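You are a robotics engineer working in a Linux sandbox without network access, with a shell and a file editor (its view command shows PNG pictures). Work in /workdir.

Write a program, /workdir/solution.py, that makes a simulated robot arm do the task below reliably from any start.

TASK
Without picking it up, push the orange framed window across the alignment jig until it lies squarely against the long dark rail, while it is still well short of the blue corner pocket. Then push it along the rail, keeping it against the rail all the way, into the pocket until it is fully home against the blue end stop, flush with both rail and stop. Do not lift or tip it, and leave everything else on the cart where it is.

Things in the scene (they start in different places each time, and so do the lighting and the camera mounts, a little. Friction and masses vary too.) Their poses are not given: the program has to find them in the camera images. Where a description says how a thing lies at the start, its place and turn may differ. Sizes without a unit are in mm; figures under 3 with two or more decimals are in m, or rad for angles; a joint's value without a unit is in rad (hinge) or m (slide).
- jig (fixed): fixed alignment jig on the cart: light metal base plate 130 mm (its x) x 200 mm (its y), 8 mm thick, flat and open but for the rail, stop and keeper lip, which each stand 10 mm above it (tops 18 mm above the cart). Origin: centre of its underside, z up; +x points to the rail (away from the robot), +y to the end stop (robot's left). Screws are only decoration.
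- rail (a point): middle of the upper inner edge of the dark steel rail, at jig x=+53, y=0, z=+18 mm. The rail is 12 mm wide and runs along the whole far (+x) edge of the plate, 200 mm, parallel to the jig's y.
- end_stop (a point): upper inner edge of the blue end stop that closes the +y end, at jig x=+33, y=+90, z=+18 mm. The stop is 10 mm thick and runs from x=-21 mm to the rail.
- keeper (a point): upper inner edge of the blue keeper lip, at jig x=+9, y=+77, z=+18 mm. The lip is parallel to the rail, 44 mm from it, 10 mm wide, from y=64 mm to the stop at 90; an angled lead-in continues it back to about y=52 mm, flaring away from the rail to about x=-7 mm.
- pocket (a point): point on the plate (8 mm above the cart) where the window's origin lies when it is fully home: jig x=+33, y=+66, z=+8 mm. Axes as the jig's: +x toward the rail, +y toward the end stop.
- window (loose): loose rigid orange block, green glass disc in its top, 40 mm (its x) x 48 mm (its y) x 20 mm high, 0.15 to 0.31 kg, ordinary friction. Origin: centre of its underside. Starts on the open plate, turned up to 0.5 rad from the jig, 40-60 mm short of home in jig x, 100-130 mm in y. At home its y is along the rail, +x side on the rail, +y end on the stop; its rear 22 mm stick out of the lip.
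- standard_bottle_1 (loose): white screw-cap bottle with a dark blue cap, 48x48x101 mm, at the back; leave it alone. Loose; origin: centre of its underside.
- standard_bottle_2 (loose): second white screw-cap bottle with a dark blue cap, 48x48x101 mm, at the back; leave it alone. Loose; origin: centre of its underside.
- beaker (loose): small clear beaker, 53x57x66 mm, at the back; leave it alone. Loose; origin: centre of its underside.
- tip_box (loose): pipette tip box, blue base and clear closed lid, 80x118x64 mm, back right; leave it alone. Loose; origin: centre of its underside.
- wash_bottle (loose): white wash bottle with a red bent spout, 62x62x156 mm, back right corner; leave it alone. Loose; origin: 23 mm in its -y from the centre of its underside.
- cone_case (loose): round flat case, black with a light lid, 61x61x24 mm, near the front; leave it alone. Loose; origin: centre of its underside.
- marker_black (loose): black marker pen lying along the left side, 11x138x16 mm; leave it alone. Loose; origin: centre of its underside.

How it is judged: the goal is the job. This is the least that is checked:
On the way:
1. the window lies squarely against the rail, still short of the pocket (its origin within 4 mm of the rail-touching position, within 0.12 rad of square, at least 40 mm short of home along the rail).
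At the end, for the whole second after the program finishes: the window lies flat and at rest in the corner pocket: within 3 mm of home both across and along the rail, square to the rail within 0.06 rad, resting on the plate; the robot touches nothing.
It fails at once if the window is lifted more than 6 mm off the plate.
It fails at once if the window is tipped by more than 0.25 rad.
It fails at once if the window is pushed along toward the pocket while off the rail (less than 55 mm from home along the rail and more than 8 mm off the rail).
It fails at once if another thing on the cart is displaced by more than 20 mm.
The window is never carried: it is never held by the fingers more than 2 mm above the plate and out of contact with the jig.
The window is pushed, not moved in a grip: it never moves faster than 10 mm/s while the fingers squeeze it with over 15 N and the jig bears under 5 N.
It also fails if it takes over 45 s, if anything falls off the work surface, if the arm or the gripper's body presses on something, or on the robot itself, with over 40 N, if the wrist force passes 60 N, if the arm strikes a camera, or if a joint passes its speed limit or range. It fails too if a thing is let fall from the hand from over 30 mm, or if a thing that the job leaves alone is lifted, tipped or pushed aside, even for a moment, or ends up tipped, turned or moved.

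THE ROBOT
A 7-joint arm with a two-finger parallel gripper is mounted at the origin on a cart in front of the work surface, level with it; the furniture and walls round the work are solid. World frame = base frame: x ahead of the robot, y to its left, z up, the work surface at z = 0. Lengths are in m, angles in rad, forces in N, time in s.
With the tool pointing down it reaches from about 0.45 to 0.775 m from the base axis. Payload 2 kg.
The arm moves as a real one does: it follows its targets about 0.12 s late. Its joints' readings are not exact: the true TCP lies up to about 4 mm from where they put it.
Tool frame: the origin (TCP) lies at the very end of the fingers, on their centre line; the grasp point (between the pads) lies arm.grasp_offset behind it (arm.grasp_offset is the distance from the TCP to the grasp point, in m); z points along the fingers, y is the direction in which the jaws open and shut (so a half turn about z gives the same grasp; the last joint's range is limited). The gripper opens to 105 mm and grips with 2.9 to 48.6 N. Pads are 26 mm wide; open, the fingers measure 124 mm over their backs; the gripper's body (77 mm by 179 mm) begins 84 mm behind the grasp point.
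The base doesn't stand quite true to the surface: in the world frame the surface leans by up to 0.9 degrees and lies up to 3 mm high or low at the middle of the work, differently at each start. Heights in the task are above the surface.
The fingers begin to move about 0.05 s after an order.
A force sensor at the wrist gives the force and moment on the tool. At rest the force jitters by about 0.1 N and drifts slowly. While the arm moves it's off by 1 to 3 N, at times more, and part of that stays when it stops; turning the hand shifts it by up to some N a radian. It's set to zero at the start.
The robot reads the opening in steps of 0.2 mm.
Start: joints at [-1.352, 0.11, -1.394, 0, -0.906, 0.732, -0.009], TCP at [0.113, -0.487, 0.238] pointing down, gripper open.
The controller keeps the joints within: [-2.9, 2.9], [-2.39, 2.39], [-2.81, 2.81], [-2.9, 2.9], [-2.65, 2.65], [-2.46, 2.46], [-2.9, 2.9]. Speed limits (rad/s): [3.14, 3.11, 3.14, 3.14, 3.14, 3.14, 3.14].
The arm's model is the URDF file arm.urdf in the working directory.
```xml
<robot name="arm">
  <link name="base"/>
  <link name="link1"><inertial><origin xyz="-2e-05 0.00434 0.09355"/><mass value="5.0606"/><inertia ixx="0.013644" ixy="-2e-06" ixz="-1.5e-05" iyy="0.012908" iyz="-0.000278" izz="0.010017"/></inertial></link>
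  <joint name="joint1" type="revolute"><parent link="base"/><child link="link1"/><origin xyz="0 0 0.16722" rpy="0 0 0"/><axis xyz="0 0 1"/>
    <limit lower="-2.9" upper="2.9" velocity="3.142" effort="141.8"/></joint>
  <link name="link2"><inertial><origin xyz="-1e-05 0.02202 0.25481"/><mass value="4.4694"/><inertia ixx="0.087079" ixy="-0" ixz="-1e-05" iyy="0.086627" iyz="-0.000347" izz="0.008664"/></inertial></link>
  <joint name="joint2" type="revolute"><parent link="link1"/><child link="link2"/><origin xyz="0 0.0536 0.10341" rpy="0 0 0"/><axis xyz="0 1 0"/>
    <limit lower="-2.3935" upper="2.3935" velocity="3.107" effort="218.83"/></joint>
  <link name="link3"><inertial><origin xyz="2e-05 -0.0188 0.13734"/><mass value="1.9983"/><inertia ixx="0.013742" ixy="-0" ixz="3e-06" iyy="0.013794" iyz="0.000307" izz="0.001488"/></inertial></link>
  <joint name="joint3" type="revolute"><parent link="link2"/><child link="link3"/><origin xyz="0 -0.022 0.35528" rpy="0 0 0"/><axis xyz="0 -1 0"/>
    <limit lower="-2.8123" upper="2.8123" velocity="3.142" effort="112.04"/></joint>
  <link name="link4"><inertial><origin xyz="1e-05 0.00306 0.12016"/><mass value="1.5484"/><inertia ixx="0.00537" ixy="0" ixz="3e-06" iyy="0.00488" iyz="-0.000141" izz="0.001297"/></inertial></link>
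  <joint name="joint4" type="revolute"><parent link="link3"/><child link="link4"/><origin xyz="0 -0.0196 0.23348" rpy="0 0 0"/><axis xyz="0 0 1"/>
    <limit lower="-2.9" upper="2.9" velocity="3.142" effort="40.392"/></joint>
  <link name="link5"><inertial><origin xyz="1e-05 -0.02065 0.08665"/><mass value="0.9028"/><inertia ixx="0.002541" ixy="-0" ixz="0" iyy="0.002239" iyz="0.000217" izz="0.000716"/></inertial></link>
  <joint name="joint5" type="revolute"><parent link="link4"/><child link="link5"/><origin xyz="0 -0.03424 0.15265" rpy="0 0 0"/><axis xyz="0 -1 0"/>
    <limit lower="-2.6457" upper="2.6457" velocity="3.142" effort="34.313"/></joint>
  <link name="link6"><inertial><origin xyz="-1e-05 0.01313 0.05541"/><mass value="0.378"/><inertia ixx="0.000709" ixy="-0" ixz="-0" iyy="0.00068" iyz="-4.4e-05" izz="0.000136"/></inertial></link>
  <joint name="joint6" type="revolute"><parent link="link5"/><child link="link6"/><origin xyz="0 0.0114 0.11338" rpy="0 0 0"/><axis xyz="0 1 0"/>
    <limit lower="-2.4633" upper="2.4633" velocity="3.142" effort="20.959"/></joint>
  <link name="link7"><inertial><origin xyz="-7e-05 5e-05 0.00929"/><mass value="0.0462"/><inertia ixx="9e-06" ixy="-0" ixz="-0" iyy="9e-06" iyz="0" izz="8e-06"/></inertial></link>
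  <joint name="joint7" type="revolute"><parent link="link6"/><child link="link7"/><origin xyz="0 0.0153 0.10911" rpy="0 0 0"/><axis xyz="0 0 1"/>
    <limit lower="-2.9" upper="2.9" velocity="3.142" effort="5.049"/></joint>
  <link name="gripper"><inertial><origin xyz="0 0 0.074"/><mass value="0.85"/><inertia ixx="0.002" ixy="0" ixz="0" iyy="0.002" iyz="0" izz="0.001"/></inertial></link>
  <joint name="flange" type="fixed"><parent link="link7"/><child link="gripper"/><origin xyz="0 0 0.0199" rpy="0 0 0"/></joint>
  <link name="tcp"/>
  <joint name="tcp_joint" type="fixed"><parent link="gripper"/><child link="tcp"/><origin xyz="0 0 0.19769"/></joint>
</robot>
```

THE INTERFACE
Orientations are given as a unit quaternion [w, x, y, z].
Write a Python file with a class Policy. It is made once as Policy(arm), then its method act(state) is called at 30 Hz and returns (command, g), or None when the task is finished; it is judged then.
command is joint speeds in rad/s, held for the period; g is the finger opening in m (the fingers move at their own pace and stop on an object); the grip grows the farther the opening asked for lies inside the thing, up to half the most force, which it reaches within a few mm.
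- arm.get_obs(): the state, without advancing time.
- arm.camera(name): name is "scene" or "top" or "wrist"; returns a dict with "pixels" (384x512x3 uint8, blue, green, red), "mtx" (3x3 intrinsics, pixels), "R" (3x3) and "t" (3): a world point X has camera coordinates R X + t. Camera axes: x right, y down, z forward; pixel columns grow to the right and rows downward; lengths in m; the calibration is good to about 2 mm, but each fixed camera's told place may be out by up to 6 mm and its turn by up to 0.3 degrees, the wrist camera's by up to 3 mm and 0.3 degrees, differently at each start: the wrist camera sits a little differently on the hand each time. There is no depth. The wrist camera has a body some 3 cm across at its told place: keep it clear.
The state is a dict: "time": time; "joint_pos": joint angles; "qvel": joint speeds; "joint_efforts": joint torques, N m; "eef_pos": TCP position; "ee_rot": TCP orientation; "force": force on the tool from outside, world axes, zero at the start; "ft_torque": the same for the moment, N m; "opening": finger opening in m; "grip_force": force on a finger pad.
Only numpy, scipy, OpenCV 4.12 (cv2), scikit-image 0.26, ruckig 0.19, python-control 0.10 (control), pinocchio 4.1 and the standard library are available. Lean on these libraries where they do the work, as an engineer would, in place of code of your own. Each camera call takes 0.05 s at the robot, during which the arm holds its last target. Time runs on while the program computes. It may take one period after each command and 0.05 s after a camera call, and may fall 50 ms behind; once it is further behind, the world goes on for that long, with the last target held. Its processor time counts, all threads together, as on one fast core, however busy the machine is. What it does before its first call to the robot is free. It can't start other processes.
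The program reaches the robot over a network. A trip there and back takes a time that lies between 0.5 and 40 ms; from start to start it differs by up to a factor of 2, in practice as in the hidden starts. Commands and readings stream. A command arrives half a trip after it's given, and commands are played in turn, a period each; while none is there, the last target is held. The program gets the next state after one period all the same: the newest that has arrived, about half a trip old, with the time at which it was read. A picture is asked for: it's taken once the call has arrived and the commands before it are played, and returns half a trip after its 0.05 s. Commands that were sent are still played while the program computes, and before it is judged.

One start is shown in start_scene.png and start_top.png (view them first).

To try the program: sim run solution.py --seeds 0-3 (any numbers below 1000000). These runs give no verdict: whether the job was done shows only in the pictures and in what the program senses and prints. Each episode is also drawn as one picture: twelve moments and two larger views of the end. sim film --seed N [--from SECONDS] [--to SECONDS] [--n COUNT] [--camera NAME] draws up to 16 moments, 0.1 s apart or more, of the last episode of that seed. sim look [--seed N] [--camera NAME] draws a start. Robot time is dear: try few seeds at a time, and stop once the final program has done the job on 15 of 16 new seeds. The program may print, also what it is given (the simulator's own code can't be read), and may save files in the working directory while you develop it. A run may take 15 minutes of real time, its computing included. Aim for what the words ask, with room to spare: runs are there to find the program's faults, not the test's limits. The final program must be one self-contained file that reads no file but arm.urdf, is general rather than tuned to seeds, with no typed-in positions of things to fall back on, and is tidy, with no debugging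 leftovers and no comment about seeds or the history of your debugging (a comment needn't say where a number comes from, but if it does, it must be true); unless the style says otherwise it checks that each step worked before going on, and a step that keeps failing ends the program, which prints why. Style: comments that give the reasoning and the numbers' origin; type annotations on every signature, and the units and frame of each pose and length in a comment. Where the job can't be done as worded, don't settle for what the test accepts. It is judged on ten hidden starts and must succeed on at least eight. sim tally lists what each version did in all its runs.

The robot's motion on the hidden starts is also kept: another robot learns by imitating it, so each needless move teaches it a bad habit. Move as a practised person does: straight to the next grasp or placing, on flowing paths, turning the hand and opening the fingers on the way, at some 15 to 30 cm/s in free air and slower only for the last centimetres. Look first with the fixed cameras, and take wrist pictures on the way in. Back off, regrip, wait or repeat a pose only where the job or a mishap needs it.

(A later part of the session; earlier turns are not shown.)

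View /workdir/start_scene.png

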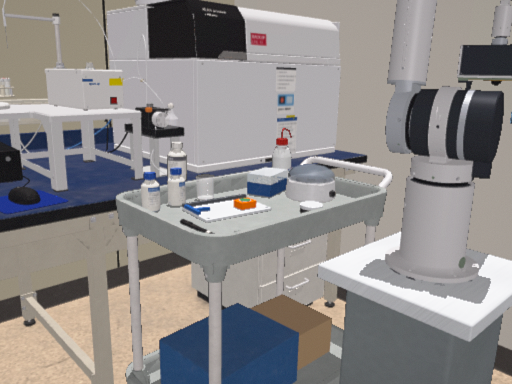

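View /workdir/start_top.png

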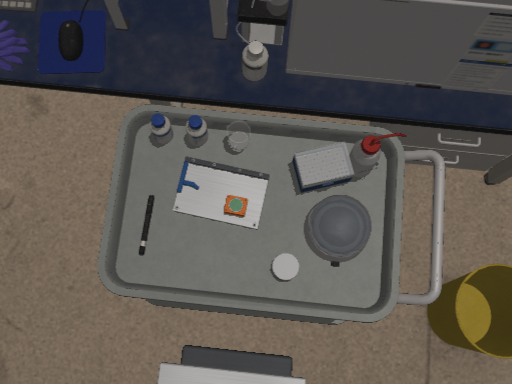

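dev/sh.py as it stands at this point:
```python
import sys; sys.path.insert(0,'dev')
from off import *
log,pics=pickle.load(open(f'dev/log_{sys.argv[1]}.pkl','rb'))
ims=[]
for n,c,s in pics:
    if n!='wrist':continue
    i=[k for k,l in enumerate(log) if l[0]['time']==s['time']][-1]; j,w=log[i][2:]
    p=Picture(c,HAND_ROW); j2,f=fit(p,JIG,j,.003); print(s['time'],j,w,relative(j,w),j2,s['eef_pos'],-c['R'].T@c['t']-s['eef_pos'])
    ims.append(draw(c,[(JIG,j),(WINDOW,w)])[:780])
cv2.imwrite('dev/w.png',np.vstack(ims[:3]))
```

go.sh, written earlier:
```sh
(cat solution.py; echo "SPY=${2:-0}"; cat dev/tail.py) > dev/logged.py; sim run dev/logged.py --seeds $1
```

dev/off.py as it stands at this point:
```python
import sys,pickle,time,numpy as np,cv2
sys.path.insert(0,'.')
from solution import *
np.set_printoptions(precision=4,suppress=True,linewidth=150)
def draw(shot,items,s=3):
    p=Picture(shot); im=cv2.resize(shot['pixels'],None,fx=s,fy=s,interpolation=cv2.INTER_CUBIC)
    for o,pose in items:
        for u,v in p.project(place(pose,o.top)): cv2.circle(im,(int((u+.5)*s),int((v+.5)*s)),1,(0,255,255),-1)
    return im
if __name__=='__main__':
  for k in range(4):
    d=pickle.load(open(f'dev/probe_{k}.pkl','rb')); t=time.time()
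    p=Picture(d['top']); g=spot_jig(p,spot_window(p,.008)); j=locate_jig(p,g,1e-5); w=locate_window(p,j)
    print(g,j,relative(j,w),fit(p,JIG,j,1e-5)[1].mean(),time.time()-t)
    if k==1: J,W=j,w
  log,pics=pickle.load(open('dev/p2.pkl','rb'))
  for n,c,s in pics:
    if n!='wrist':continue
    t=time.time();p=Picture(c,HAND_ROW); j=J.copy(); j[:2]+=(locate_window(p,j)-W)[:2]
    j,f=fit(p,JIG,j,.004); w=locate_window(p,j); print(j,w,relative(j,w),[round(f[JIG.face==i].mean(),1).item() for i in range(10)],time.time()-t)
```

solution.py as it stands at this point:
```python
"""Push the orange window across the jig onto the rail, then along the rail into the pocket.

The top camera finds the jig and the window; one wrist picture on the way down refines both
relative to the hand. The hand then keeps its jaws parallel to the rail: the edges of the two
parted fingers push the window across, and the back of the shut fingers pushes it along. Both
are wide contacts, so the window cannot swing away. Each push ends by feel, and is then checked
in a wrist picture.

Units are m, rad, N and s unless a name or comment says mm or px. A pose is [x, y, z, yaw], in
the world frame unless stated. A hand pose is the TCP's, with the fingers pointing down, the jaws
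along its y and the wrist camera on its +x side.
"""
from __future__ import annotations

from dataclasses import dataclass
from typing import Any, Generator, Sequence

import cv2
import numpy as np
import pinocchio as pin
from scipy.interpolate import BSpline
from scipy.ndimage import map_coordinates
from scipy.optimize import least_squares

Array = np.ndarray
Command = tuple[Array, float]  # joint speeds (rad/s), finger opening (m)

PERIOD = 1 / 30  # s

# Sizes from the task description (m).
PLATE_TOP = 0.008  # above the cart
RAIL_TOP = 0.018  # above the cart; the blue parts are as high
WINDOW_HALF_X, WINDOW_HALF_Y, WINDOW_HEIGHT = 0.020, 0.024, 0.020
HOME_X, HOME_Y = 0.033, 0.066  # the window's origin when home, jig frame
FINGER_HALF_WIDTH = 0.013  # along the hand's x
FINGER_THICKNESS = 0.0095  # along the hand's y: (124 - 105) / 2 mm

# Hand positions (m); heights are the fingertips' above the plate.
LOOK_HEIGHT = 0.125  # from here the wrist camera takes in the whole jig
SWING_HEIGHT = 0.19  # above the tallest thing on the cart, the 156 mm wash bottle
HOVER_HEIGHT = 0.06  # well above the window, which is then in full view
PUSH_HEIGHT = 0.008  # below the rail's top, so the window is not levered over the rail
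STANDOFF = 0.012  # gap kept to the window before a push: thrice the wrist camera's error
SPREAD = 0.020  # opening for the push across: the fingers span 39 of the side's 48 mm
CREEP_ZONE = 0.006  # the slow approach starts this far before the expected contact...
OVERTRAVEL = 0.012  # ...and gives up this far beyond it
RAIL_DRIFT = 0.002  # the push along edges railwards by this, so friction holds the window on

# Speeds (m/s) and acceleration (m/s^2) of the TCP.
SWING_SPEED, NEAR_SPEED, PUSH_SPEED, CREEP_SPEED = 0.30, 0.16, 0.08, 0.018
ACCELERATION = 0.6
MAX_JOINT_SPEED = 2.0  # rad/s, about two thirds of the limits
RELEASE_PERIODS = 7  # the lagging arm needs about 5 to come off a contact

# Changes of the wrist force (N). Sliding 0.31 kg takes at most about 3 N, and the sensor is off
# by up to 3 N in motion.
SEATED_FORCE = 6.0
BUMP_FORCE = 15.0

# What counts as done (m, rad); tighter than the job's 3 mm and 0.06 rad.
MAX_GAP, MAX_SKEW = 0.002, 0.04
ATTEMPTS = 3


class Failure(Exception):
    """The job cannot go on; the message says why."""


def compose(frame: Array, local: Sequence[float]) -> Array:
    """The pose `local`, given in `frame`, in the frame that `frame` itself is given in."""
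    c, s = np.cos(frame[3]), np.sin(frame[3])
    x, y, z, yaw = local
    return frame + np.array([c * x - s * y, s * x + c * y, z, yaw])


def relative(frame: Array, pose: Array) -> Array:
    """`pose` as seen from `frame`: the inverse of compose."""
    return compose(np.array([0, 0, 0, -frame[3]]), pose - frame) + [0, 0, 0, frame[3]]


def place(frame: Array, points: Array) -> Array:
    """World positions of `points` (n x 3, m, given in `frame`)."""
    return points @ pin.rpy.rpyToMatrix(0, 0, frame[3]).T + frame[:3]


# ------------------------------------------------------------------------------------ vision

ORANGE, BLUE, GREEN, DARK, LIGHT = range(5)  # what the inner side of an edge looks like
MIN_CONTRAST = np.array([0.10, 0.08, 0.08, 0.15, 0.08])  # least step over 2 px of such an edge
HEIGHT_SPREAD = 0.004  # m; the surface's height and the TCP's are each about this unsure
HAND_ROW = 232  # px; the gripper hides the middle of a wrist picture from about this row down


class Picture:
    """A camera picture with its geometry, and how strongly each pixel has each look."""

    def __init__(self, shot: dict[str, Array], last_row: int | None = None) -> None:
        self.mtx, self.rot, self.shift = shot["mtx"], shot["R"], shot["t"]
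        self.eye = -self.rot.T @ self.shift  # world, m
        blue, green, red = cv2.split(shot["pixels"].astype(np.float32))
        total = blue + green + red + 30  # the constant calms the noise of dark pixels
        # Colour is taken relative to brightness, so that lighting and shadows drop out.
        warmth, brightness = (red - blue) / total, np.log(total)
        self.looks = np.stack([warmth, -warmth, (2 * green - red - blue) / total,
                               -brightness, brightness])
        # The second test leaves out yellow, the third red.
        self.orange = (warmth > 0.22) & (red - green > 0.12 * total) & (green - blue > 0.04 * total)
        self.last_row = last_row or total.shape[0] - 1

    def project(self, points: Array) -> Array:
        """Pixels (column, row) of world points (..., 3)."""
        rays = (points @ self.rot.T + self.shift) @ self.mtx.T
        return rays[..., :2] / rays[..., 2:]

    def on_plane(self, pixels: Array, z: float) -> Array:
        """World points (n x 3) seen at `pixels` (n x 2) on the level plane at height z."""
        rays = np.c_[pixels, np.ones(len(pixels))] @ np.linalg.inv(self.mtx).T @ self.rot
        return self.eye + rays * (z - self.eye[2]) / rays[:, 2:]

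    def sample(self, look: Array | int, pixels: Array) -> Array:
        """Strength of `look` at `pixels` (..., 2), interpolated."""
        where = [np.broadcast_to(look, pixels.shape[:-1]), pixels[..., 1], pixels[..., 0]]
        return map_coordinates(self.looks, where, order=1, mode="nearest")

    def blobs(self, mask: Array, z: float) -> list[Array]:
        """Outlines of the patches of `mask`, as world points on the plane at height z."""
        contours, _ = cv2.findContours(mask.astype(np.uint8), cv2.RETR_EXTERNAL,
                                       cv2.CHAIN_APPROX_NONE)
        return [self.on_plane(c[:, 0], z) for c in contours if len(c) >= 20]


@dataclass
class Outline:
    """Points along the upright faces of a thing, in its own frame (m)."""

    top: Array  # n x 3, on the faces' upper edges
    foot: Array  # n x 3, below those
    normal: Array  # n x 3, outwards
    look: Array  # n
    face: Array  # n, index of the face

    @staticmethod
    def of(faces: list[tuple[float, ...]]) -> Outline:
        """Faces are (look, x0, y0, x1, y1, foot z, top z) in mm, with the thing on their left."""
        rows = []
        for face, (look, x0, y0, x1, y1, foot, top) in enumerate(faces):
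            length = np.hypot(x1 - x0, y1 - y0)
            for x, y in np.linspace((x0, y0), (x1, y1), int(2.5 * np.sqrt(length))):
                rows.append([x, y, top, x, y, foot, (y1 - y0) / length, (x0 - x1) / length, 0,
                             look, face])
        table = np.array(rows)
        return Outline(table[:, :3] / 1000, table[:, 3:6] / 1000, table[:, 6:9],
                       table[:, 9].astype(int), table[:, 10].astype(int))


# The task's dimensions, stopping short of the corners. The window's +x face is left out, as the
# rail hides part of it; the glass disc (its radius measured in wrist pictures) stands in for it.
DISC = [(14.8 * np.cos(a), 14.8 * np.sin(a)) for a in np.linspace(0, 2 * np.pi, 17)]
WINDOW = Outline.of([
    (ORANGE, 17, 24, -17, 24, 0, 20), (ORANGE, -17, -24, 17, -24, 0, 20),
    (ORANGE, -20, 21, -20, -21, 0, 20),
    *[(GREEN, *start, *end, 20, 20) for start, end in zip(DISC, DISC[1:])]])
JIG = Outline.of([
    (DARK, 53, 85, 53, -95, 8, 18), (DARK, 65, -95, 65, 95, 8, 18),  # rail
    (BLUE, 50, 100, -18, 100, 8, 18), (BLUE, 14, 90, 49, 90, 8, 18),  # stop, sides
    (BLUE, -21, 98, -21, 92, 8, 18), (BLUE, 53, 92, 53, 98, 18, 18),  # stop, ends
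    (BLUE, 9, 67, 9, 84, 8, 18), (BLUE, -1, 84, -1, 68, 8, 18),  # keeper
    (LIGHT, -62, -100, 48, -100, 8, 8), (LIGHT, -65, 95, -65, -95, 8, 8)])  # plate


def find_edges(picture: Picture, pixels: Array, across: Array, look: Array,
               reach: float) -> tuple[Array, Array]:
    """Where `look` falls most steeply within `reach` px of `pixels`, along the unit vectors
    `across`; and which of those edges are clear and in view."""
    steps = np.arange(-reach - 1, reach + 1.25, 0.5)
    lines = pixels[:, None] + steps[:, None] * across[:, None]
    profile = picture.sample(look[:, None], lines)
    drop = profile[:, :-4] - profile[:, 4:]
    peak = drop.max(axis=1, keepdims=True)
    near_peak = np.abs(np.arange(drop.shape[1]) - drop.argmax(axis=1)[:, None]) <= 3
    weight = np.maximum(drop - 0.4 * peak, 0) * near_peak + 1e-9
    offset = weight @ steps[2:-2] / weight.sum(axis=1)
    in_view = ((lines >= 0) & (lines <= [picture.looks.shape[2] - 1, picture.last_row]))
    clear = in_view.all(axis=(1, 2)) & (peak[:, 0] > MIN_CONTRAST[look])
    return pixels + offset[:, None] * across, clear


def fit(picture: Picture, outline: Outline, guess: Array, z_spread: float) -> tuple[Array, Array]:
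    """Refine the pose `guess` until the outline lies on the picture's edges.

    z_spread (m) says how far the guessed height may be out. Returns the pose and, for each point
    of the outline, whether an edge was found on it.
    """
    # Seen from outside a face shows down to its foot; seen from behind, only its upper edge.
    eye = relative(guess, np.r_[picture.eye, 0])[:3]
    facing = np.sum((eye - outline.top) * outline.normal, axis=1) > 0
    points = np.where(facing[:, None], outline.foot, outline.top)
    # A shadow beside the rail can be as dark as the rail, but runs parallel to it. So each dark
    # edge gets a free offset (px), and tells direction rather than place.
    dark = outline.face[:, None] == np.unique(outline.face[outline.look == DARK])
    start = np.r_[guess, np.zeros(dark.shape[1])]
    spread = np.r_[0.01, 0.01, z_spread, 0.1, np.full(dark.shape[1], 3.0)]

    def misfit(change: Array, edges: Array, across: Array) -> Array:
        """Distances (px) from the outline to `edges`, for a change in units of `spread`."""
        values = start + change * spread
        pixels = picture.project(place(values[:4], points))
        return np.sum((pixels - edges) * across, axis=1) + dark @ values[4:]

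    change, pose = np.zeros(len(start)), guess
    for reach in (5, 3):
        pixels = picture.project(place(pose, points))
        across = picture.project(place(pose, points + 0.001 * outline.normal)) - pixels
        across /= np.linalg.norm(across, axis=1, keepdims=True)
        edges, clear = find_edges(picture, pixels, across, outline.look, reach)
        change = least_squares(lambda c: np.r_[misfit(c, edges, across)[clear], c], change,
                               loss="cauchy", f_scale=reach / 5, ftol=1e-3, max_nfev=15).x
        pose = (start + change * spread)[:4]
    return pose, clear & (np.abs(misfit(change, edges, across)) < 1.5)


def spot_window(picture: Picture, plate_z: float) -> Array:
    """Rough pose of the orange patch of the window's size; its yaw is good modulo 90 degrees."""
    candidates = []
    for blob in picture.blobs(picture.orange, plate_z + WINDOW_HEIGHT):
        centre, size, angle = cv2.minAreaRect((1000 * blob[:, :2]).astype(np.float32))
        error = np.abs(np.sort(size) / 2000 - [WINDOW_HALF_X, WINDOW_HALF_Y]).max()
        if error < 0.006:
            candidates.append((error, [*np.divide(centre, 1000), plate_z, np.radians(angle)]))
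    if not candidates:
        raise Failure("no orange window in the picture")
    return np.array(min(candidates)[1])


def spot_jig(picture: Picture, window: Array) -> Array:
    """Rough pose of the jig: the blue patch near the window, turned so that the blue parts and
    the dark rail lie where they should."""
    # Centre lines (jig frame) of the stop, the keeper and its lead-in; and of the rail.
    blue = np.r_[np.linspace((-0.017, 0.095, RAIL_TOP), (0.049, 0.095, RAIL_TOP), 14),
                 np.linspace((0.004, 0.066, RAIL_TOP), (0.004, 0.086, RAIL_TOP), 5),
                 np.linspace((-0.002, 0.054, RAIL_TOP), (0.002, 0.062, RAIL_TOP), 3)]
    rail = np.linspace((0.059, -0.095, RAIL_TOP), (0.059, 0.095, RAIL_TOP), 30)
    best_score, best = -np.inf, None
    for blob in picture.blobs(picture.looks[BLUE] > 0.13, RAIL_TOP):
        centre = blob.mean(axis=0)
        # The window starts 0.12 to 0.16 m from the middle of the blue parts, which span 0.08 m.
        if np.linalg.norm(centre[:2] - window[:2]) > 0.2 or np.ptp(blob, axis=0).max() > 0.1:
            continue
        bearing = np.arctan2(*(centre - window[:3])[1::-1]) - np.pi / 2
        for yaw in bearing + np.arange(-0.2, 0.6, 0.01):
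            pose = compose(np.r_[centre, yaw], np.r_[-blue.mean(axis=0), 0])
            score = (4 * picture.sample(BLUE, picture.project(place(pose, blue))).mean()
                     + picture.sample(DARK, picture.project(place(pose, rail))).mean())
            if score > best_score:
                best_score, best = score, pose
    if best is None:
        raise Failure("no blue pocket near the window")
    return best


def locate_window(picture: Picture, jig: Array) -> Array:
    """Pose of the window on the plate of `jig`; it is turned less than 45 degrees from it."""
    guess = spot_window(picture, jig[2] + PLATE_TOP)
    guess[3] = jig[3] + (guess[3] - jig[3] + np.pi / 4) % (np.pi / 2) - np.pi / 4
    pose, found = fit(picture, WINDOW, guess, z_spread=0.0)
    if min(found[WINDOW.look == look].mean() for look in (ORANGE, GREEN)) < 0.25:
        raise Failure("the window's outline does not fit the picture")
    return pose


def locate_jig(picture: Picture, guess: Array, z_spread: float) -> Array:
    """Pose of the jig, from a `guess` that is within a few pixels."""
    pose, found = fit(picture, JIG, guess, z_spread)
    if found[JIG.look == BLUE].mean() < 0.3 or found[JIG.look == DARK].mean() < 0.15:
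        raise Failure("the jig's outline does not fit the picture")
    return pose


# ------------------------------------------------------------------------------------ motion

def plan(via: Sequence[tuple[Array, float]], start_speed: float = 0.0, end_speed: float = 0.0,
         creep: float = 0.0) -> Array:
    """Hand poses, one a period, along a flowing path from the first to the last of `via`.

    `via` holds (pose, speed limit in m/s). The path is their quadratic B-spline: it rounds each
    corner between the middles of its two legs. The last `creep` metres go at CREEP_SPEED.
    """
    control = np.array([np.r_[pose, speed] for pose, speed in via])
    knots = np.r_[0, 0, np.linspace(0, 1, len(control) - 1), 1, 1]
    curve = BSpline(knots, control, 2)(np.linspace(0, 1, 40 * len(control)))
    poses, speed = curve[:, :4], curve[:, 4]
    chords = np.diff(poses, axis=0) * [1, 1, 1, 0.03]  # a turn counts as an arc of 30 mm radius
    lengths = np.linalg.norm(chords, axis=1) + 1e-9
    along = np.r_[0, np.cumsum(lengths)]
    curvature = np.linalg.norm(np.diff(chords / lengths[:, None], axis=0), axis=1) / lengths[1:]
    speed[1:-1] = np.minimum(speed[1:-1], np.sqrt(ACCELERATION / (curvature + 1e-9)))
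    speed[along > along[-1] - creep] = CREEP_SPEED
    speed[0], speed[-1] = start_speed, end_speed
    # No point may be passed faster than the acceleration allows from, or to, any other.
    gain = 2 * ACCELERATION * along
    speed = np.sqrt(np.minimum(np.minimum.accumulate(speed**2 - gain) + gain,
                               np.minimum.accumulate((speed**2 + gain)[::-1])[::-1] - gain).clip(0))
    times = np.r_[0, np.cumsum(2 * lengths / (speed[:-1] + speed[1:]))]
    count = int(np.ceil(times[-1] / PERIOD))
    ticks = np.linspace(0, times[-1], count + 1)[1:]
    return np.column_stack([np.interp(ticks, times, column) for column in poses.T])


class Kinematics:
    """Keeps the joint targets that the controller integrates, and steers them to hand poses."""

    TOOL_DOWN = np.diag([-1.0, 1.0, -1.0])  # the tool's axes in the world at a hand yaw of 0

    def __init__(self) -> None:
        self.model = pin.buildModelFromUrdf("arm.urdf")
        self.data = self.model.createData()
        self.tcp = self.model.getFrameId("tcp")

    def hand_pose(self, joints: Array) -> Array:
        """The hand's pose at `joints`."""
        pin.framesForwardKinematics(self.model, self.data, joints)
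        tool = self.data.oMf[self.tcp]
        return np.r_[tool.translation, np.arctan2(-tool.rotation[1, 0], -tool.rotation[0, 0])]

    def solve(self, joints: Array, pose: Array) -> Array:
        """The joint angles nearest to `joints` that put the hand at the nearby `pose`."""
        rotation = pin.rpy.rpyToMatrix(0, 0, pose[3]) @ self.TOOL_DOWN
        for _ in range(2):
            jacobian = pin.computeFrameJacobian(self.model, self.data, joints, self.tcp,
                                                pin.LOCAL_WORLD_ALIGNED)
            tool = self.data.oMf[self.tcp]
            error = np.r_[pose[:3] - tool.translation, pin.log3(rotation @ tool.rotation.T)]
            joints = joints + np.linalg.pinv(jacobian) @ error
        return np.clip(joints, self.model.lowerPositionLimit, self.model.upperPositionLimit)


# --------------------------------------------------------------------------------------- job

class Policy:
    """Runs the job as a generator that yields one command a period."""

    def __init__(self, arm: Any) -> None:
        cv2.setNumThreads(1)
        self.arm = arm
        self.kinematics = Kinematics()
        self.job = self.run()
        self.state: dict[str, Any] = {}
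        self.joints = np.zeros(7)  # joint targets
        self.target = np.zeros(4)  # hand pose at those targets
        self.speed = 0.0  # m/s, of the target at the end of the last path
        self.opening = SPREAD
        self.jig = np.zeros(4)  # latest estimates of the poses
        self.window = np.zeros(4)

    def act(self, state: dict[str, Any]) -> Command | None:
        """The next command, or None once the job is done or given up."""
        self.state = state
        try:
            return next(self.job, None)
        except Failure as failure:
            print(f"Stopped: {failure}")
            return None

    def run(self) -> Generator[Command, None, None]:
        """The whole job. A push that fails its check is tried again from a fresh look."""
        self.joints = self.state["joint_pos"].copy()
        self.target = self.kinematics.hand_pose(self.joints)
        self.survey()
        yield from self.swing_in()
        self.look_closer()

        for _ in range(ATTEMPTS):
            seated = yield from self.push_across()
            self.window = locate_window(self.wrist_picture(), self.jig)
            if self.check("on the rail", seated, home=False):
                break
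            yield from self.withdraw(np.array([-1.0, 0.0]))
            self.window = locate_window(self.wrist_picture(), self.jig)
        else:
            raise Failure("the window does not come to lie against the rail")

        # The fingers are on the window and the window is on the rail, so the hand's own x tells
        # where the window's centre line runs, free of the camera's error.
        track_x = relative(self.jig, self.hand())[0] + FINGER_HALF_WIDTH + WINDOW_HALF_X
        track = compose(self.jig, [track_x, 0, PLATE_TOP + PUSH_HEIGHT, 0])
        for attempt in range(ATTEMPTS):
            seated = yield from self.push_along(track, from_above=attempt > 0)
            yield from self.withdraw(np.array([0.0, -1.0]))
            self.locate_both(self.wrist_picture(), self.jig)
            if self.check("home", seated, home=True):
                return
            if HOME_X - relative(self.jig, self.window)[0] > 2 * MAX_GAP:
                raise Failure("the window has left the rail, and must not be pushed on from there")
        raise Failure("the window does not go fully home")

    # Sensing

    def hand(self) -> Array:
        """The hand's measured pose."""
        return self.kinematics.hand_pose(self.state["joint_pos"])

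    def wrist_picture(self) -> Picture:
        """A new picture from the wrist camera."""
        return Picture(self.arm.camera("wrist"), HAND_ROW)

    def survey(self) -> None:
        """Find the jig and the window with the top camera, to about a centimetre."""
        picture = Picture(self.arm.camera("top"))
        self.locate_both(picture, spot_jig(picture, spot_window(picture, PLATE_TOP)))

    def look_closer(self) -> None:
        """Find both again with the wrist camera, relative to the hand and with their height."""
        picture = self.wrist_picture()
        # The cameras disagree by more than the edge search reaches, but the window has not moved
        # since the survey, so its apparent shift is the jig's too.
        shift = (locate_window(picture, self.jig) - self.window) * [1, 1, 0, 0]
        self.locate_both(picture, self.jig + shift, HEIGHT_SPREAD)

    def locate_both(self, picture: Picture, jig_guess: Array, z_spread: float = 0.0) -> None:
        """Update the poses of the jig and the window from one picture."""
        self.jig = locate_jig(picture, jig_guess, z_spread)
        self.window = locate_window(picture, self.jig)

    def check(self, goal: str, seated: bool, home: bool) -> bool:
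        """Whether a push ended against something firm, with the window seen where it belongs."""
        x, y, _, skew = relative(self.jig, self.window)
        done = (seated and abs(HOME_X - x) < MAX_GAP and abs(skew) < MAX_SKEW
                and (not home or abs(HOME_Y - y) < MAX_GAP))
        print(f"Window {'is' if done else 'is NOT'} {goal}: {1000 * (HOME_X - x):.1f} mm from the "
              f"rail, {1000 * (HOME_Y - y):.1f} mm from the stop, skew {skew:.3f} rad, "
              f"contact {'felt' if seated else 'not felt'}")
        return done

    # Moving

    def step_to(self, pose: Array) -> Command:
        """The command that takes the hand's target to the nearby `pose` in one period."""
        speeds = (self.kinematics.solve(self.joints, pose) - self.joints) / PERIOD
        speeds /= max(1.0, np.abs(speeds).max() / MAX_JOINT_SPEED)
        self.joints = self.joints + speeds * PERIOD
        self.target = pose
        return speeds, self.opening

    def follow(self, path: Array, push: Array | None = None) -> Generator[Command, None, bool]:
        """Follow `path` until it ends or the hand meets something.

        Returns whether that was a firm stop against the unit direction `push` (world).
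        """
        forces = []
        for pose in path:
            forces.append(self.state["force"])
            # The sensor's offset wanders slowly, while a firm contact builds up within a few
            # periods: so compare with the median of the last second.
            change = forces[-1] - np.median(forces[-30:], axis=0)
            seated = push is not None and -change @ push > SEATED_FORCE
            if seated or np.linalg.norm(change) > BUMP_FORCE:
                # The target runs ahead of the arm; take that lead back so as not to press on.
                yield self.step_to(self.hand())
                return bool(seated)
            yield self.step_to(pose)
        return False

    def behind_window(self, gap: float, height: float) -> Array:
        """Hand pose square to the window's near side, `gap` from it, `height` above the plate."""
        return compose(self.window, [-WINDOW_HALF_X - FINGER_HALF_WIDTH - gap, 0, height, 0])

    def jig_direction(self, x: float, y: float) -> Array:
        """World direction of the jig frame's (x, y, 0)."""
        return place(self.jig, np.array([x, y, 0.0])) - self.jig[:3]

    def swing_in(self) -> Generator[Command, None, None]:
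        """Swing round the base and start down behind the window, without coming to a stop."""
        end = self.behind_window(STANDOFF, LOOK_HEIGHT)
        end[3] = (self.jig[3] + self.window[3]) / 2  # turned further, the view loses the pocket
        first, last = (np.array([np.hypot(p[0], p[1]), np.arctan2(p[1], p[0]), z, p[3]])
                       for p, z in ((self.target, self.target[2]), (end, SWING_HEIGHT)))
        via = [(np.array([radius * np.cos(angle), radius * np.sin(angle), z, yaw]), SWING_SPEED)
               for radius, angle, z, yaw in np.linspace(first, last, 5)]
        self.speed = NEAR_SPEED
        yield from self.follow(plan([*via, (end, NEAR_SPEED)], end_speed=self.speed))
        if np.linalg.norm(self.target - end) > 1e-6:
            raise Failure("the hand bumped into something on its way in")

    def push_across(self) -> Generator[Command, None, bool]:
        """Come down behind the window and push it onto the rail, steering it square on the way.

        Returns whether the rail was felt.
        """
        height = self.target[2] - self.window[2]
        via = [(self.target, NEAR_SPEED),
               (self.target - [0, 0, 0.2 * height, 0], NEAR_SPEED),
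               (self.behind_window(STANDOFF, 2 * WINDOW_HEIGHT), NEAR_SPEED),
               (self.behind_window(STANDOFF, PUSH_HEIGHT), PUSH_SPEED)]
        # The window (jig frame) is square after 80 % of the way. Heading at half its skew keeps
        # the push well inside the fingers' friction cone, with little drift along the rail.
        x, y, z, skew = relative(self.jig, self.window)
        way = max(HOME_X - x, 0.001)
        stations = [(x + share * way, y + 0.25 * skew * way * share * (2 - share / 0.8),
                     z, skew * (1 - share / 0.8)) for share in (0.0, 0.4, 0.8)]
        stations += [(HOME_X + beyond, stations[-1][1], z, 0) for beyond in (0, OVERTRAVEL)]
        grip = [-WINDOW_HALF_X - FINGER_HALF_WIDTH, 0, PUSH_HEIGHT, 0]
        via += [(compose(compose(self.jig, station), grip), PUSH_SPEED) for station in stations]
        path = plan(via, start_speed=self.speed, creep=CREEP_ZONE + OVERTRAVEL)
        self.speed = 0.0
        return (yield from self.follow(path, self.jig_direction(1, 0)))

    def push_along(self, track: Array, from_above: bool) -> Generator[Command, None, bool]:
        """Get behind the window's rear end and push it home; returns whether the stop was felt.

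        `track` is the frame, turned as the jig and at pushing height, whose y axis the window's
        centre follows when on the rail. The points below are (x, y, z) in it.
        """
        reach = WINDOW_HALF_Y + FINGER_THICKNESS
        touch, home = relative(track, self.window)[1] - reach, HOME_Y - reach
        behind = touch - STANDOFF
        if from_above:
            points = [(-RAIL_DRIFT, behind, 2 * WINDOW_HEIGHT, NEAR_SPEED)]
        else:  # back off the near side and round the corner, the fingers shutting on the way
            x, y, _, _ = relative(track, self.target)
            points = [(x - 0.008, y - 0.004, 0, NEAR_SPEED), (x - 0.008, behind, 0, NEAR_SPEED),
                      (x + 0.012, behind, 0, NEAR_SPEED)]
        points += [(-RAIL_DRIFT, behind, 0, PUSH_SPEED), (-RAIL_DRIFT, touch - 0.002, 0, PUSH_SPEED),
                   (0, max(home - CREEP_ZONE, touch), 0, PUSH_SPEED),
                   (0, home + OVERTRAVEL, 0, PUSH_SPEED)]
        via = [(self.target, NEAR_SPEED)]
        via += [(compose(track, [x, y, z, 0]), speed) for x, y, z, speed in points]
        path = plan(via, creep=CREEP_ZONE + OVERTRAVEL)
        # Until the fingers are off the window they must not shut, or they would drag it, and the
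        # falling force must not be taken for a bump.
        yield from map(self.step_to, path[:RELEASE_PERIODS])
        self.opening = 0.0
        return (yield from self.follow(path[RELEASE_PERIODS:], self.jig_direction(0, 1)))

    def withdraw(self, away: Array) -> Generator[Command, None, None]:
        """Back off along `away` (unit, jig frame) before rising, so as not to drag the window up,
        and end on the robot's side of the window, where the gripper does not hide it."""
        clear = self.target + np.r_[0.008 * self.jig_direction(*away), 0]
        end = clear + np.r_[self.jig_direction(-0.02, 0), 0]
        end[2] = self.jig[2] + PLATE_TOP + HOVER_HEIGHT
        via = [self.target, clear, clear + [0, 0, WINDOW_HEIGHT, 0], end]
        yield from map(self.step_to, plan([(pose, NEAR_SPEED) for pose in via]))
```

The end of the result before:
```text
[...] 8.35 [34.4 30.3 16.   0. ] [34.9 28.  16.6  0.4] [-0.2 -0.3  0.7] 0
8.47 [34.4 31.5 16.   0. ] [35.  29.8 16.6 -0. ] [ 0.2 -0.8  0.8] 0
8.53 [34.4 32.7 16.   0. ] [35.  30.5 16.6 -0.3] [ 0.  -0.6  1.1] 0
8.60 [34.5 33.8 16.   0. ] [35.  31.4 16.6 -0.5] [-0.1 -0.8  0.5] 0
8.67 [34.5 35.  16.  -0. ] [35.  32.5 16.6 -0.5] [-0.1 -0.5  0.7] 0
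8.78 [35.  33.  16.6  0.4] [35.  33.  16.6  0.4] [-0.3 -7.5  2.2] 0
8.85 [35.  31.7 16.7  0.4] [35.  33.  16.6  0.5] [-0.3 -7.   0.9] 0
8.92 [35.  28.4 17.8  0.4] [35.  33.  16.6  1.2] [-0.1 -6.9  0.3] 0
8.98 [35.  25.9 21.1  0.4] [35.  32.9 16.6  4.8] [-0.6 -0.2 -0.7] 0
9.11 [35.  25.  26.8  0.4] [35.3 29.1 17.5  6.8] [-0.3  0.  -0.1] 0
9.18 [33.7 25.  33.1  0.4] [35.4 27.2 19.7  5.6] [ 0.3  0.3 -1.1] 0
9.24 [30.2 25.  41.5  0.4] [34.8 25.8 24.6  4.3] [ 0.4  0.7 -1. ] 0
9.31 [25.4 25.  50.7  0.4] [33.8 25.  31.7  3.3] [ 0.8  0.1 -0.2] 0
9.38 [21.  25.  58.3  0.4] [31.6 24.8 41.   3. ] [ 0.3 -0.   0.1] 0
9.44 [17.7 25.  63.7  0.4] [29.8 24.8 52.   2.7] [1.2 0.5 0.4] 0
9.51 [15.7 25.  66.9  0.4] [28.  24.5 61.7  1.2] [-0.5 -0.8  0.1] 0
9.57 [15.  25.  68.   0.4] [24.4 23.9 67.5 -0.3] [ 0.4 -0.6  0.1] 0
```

```bash
cd /workdir; cat > dev/sh.py <<'E'
import sys; sys.path.insert(0,'dev')
from off import *
log,pics=pickle.load(open(f'dev/log_{sys.argv[1]}.pkl','rb'))
ims=[]
for n,c,s in pics:
    if n=='top' or s['time']<float(sys.argv[2]):continue
    i=[k for k,l in enumerate(log) if l[0]['time']==s['time']][-1]; j,w=log[i][2:]
    p=Picture(c,HAND_ROW); j2,f=fit(p,JIG,j,0); print(n,round(s['time'],2),relative(j,j2),[round(f[JIG.face==i].mean(),1).item() for i in range(10)])
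    ims.append(draw(c,[(JIG,j)],2)[100:600,100:800])
ims=ims[::-1][:9][::-1]
while len(ims)%3: ims.append(ims[0]*0)
cv2.imwrite('dev/w.png',np.vstack([np.hstack(ims[i:i+3]) for i in range(0,len(ims),3)]))
E
python dev/sh.py 1 6.5
```

View /workdir/dev/w.png

```text
spy 6.78 [-0.0009  0.0009  0.      0.0003] [0.5, 0.8, 0.0, 0.0, 0.0, 0.0, 0.0, 0.0, 0.1, 0.0]
spy 7.1 [-0.001   0.0007  0.     -0.0004] [0.8, 0.9, 0.0, 0.0, 0.0, 0.0, 0.0, 0.0, 0.1, 0.0]
spy 7.42 [-0.0006  0.0003  0.      0.0005] [0.7, 1.0, 0.0, 0.0, 0.0, 0.3, 0.0, 0.0, 0.1, 0.0]
spy 7.74 [-0.0006  0.0016  0.     -0.0001] [0.8, 1.0, 0.1, 0.0, 0.0, 1.0, 0.0, 0.0, 0.0, 0.0]
spy 8.06 [-0.0006  0.0013  0.      0.0002] [0.8, 1.0, 0.1, 0.0, 0.0, 1.0, 0.0, 0.0, 0.0, 0.0]
spy 8.38 [-0.0006 -0.0008  0.     -0.0008] [0.7, 1.0, 0.0, 0.1, 0.0, 1.0, 0.0, 0.0, 0.1, 0.0]
spy 8.7 [-0.0006  0.0006  0.      0.0004] [0.8, 1.0, 0.1, 0.0, 0.0, 1.0, 0.0, 0.0, 0.0, 0.0]
spy 9.02 [-0.0006  0.0005  0.      0.0002] [0.8, 1.0, 0.1, 0.0, 0.0, 1.0, 0.0, 0.0, 0.0, 0.0]
wrist 9.61 [-0.0005  0.      0.      0.0006] [0.8, 1.0, 0.6, 0.1, 0.0, 1.0, 0.0, 0.0, 0.2, 0.0]
```

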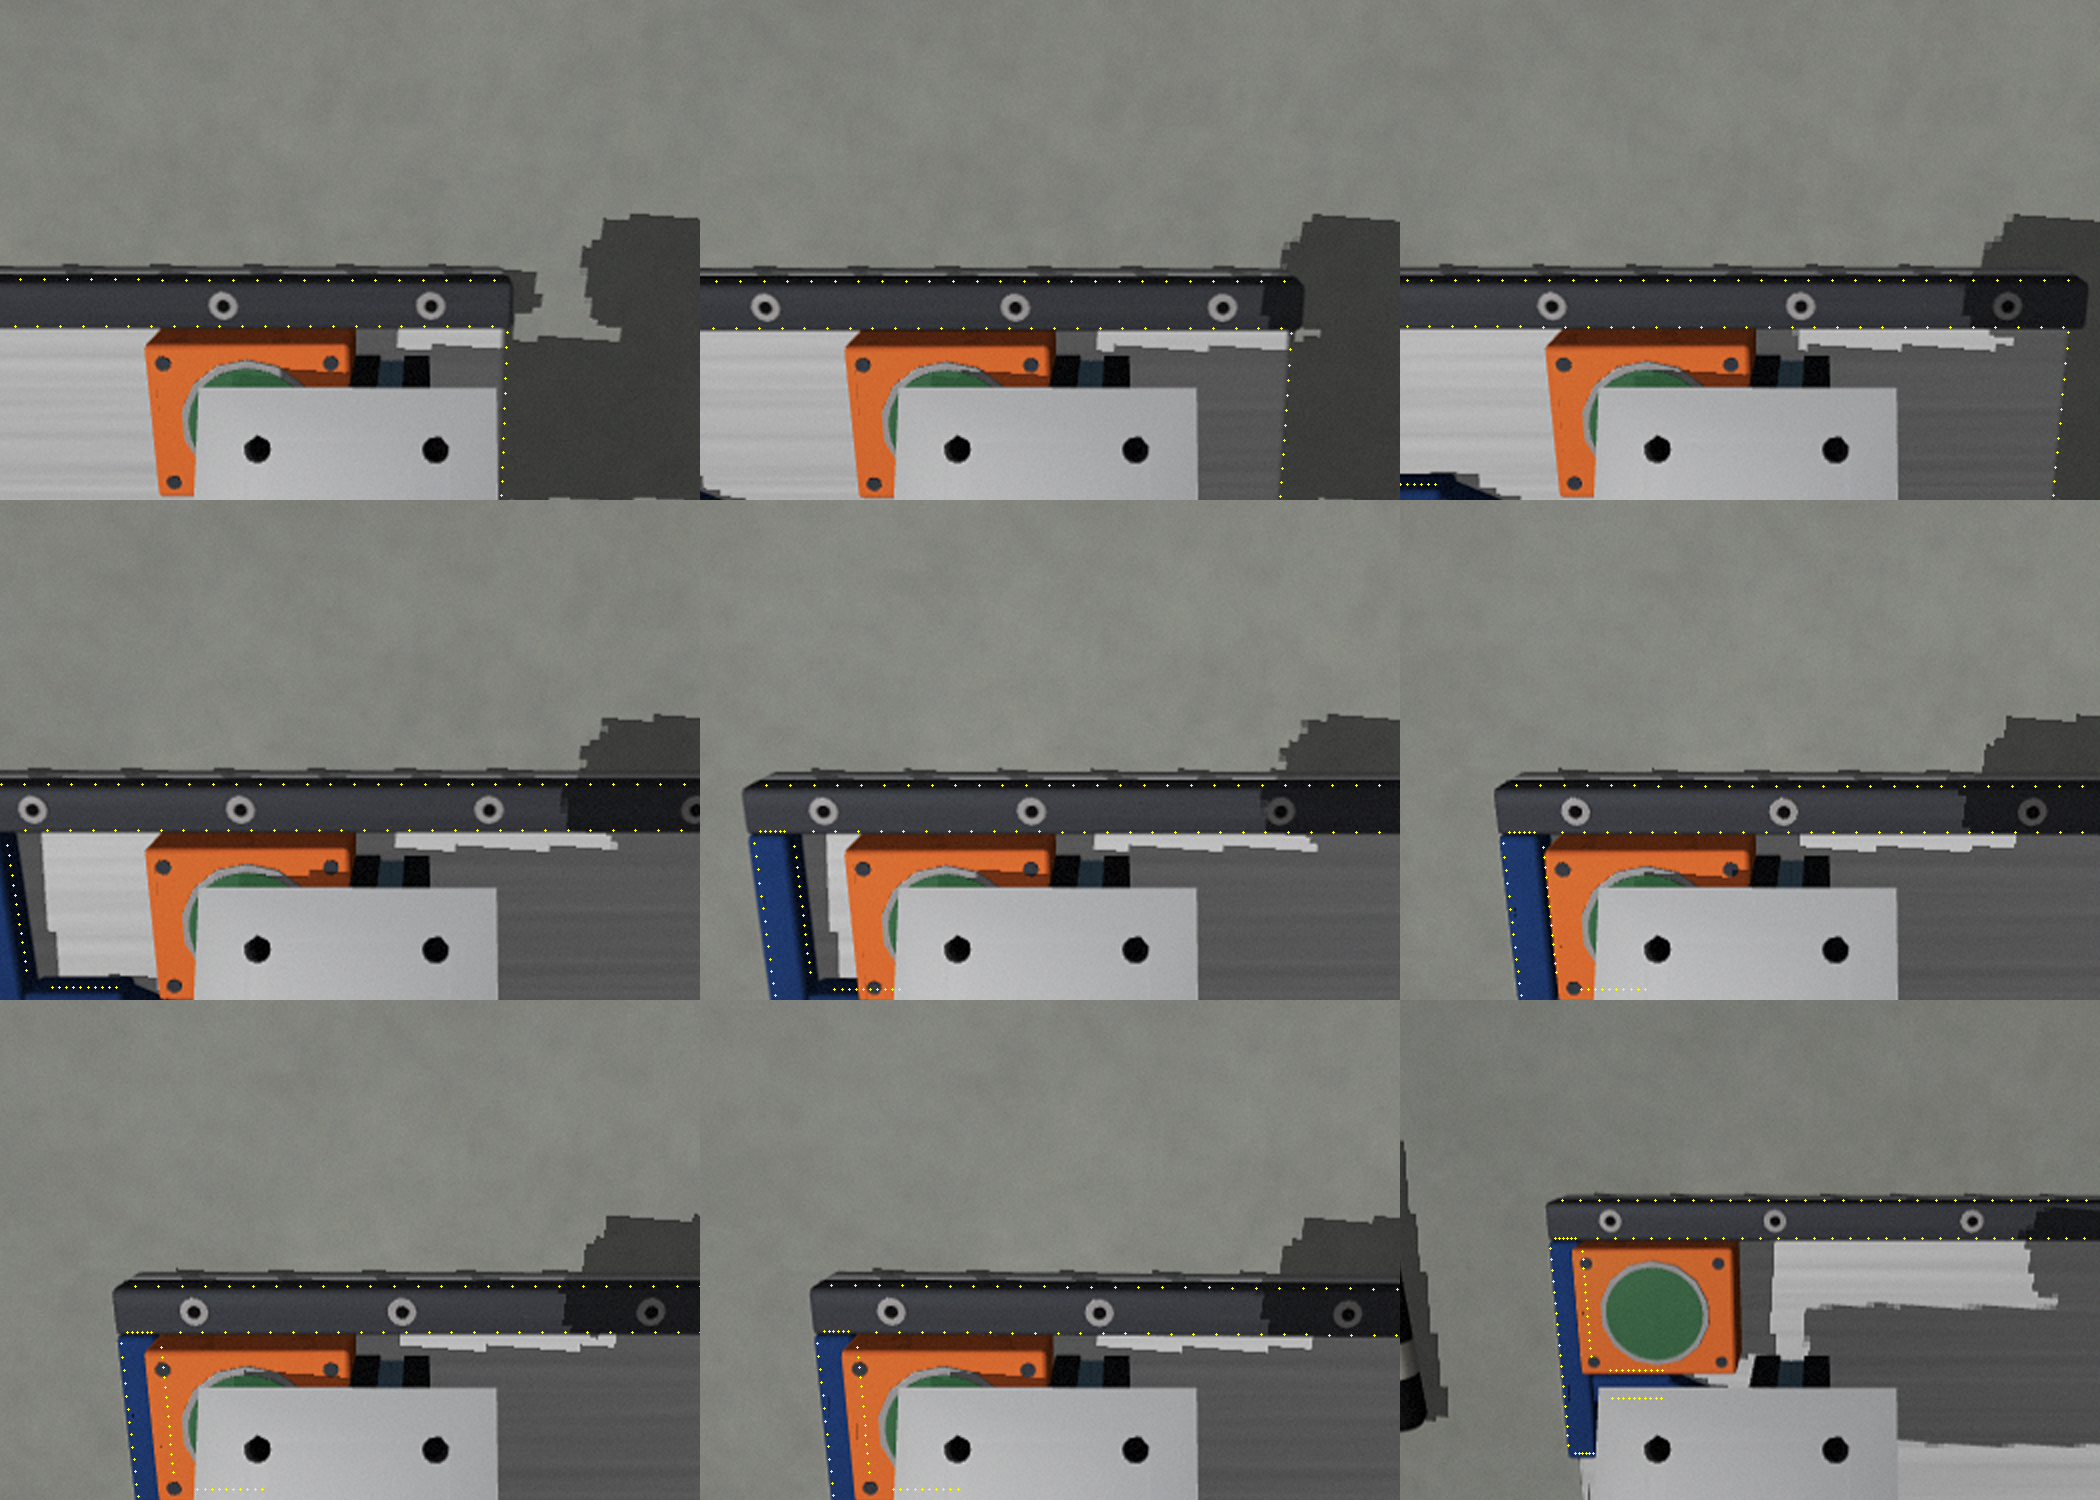

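```bash
cd /workdir; python - <<'E'
s=open('solution.py').read()
def R(a,b):
    global s
    assert s.count(a)==1,a
    s=s.replace(a,b)
a=s.index("JIG = Outline.of(["); b=s.index("def find_edges")
s=s[:a]+'''CORNER_FACES = [
    (DARK, 53, 85, 53, -95, 8, 18), (DARK, 65, -95, 65, 95, 8, 18),  # rail
    (BLUE, 50, 100, 5, 100, 8, 18), (BLUE, 53, 94, 53, 98.5, 18, 18)]  # stop: back, rail end
CORNER = Outline.of(CORNER_FACES)  # what stays in view of the jig once the window is home
JIG = Outline.of([
    *CORNER_FACES,
    (BLUE, 14, 90, 49, 90, 8, 18), (BLUE, -21, 98, -21, 92, 8, 18),  # stop: front, free end
    (BLUE, 9, 67, 9, 84, 8, 18), (BLUE, -1, 84, -1, 68, 8, 18),  # keeper
    (LIGHT, -62, -100, 48, -100, 8, 8), (LIGHT, -65, 95, -65, -95, 8, 8)])  # plate


'''+s[b:]
R('''def locate_jig(picture: Picture, guess: Array, z_spread: float) -> Array:
    """Pose of the jig, from a `guess` that is within a few pixels."""
    pose, found = fit(picture, JIG, guess, z_spread)
    if found[JIG.look == BLUE].mean() < 0.3 or found[JIG.look == DARK].mean() < 0.15:''','''def locate_jig(picture: Picture, outline: Outline, guess: Array, z_spread: float) -> Array:
    """Pose of the jig, from a `guess` that is within a few pixels."""
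    pose, found = fit(picture, outline, guess, z_spread)
    if found[outline.look == BLUE].mean() < 0.3 or found[outline.look == DARK].mean() < 0.15:''')
R("self.locate_both(self.wrist_picture(), self.jig)","self.locate_both(self.wrist_picture(), CORNER, self.jig)")
R("self.locate_both(picture, spot_jig","self.locate_both(picture, JIG, spot_jig")
R("self.locate_both(picture, self.jig + shift","self.locate_both(picture, JIG, self.jig + shift")
R("def locate_both(self, picture: Picture, jig_guess: Array, z_spread: float = 0.0) -> None:","def locate_both(self, picture: Picture, outline: Outline, jig_guess: Array,\n                    z_spread: float = 0.0) -> None:")
R("locate_jig(picture, jig_guess, z_spread)","locate_jig(picture, outline, jig_guess, z_spread)")
R("""# What counts as done (m, rad); tighter than the job's 3 mm and 0.06 rad.
MAX_GAP, MAX_SKEW = 0.002, 0.04
""","""# What counts as done (m, rad), besides a firm contact. Each is tighter than the job's limit
# (4 mm, 3 mm, 0.06 rad) by about the error of the picture it is read from.
RAIL_GAP, HOME_GAP, MAX_SKEW = 0.003, 0.002, 0.04
""")
R("""        done = (seated and abs(HOME_X - x) < MAX_GAP and abs(skew) < MAX_SKEW
                and (not home or abs(HOME_Y - y) < MAX_GAP))
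""","""        gap = max(abs(HOME_X - x), abs(HOME_Y - y)) if home else abs(HOME_X - x)
        done = seated and gap < (HOME_GAP if home else RAIL_GAP) and abs(skew) < MAX_SKEW
""")
R("> 2 * MAX_GAP:","> RAIL_GAP:")
R("y - 0.004, 0, NEAR","y - 0.002, 0, NEAR")
R("HOVER_HEIGHT = 0.06 ","HOVER_HEIGHT = 0.07 ")
R("jig_direction(-0.02, 0)","jig_direction(-0.03, 0)")
R("""    def jig_direction(self, x: float, y: float) -> Array:
        \"\"\"World direction of""","""    def jig_direction(self, x: float, y: float) -> Array:
        \"\"\"World vector of""")
open('solution.py','w').write(s)
E
sed -i 's/locate_jig(p,g,1e-5)/locate_jig(p,JIG,g,0)/' dev/off.py; sh dev/go.sh 0-1;  sh dev/go.sh 3-4
```

```text
seed 0: ran (10.21 s)
  peaks (forces smoothed over 0.04 s; joint_speed as a share of its limit): {'wrist_N': 12.87, 'joint_speed': 0.28}
  printed:
    Window is on the rail: 0.5 mm from the rail, 101.6 mm from the stop, skew 0.005 rad, contact felt
    Window is home: 0.6 mm from the rail, -0.3 mm from the stop, skew -0.003 rad, contact felt
    log 2
seed 1: ran (14.12 s)
  peaks (forces smoothed over 0.04 s; joint_speed as a share of its limit): {'wrist_N': 20.49, 'joint_speed': 0.23}
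  printed:
    Window is on the rail: -0.2 mm from the rail, 118.8 mm from the stop, skew -0.002 rad, contact felt
    Window is NOT home: 2.4 mm from the rail, -0.4 mm from the stop, skew -0.000 rad, contact felt
    Window is NOT home: 2.3 mm from the rail, -0.4 mm from the stop, skew 0.000 rad, contact felt
    Window is NOT home: 2.3 mm from the rail, -0.4 mm from the stop, skew -0.001 rad, contact felt
    Stopped: the window does not go fully home
    log 3
seed 0 drawn, picture: /workdir/pics/film_9_0.png
seed 1 drawn, picture: /workdir/pics/film_9_1.png
2 run
seed 3: ran (10.31 s)
  peaks (forces smoothed over 0.04 s; joint_speed as a share of its limit): {'wrist_N': 12.58, 'joint_speed': 0.21}
  printed:
    Window is on the rail: 0.8 mm from the rail, 121.3 mm from the stop, skew -0.000 rad, contact felt
    Window is home: 0.9 mm from the rail, -0.2 mm from the stop, skew 0.001 rad, contact felt
    log 4
seed 4: ran (11.92 s)
  peaks (forces smoothed over 0.04 s; joint_speed as a share of its limit): {'wrist_N': 31.39, 'joint_speed': 0.21}
  printed:
    Window is NOT on the rail: 47.1 mm from the rail, 118.2 mm from the stop, skew -0.127 rad, contact felt
    Window is on the rail: 0.6 mm from the rail, 119.5 mm from the stop, skew 0.001 rad, contact felt
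    Window is home: 0.6 mm from the rail, -0.6 mm from the stop, skew 0.006 rad, contact felt
    log 5
seed 3 drawn, picture: /workdir/pics/film_11_3.png
seed 4 drawn, picture: /workdir/pics/film_11_4.png
2 run
```

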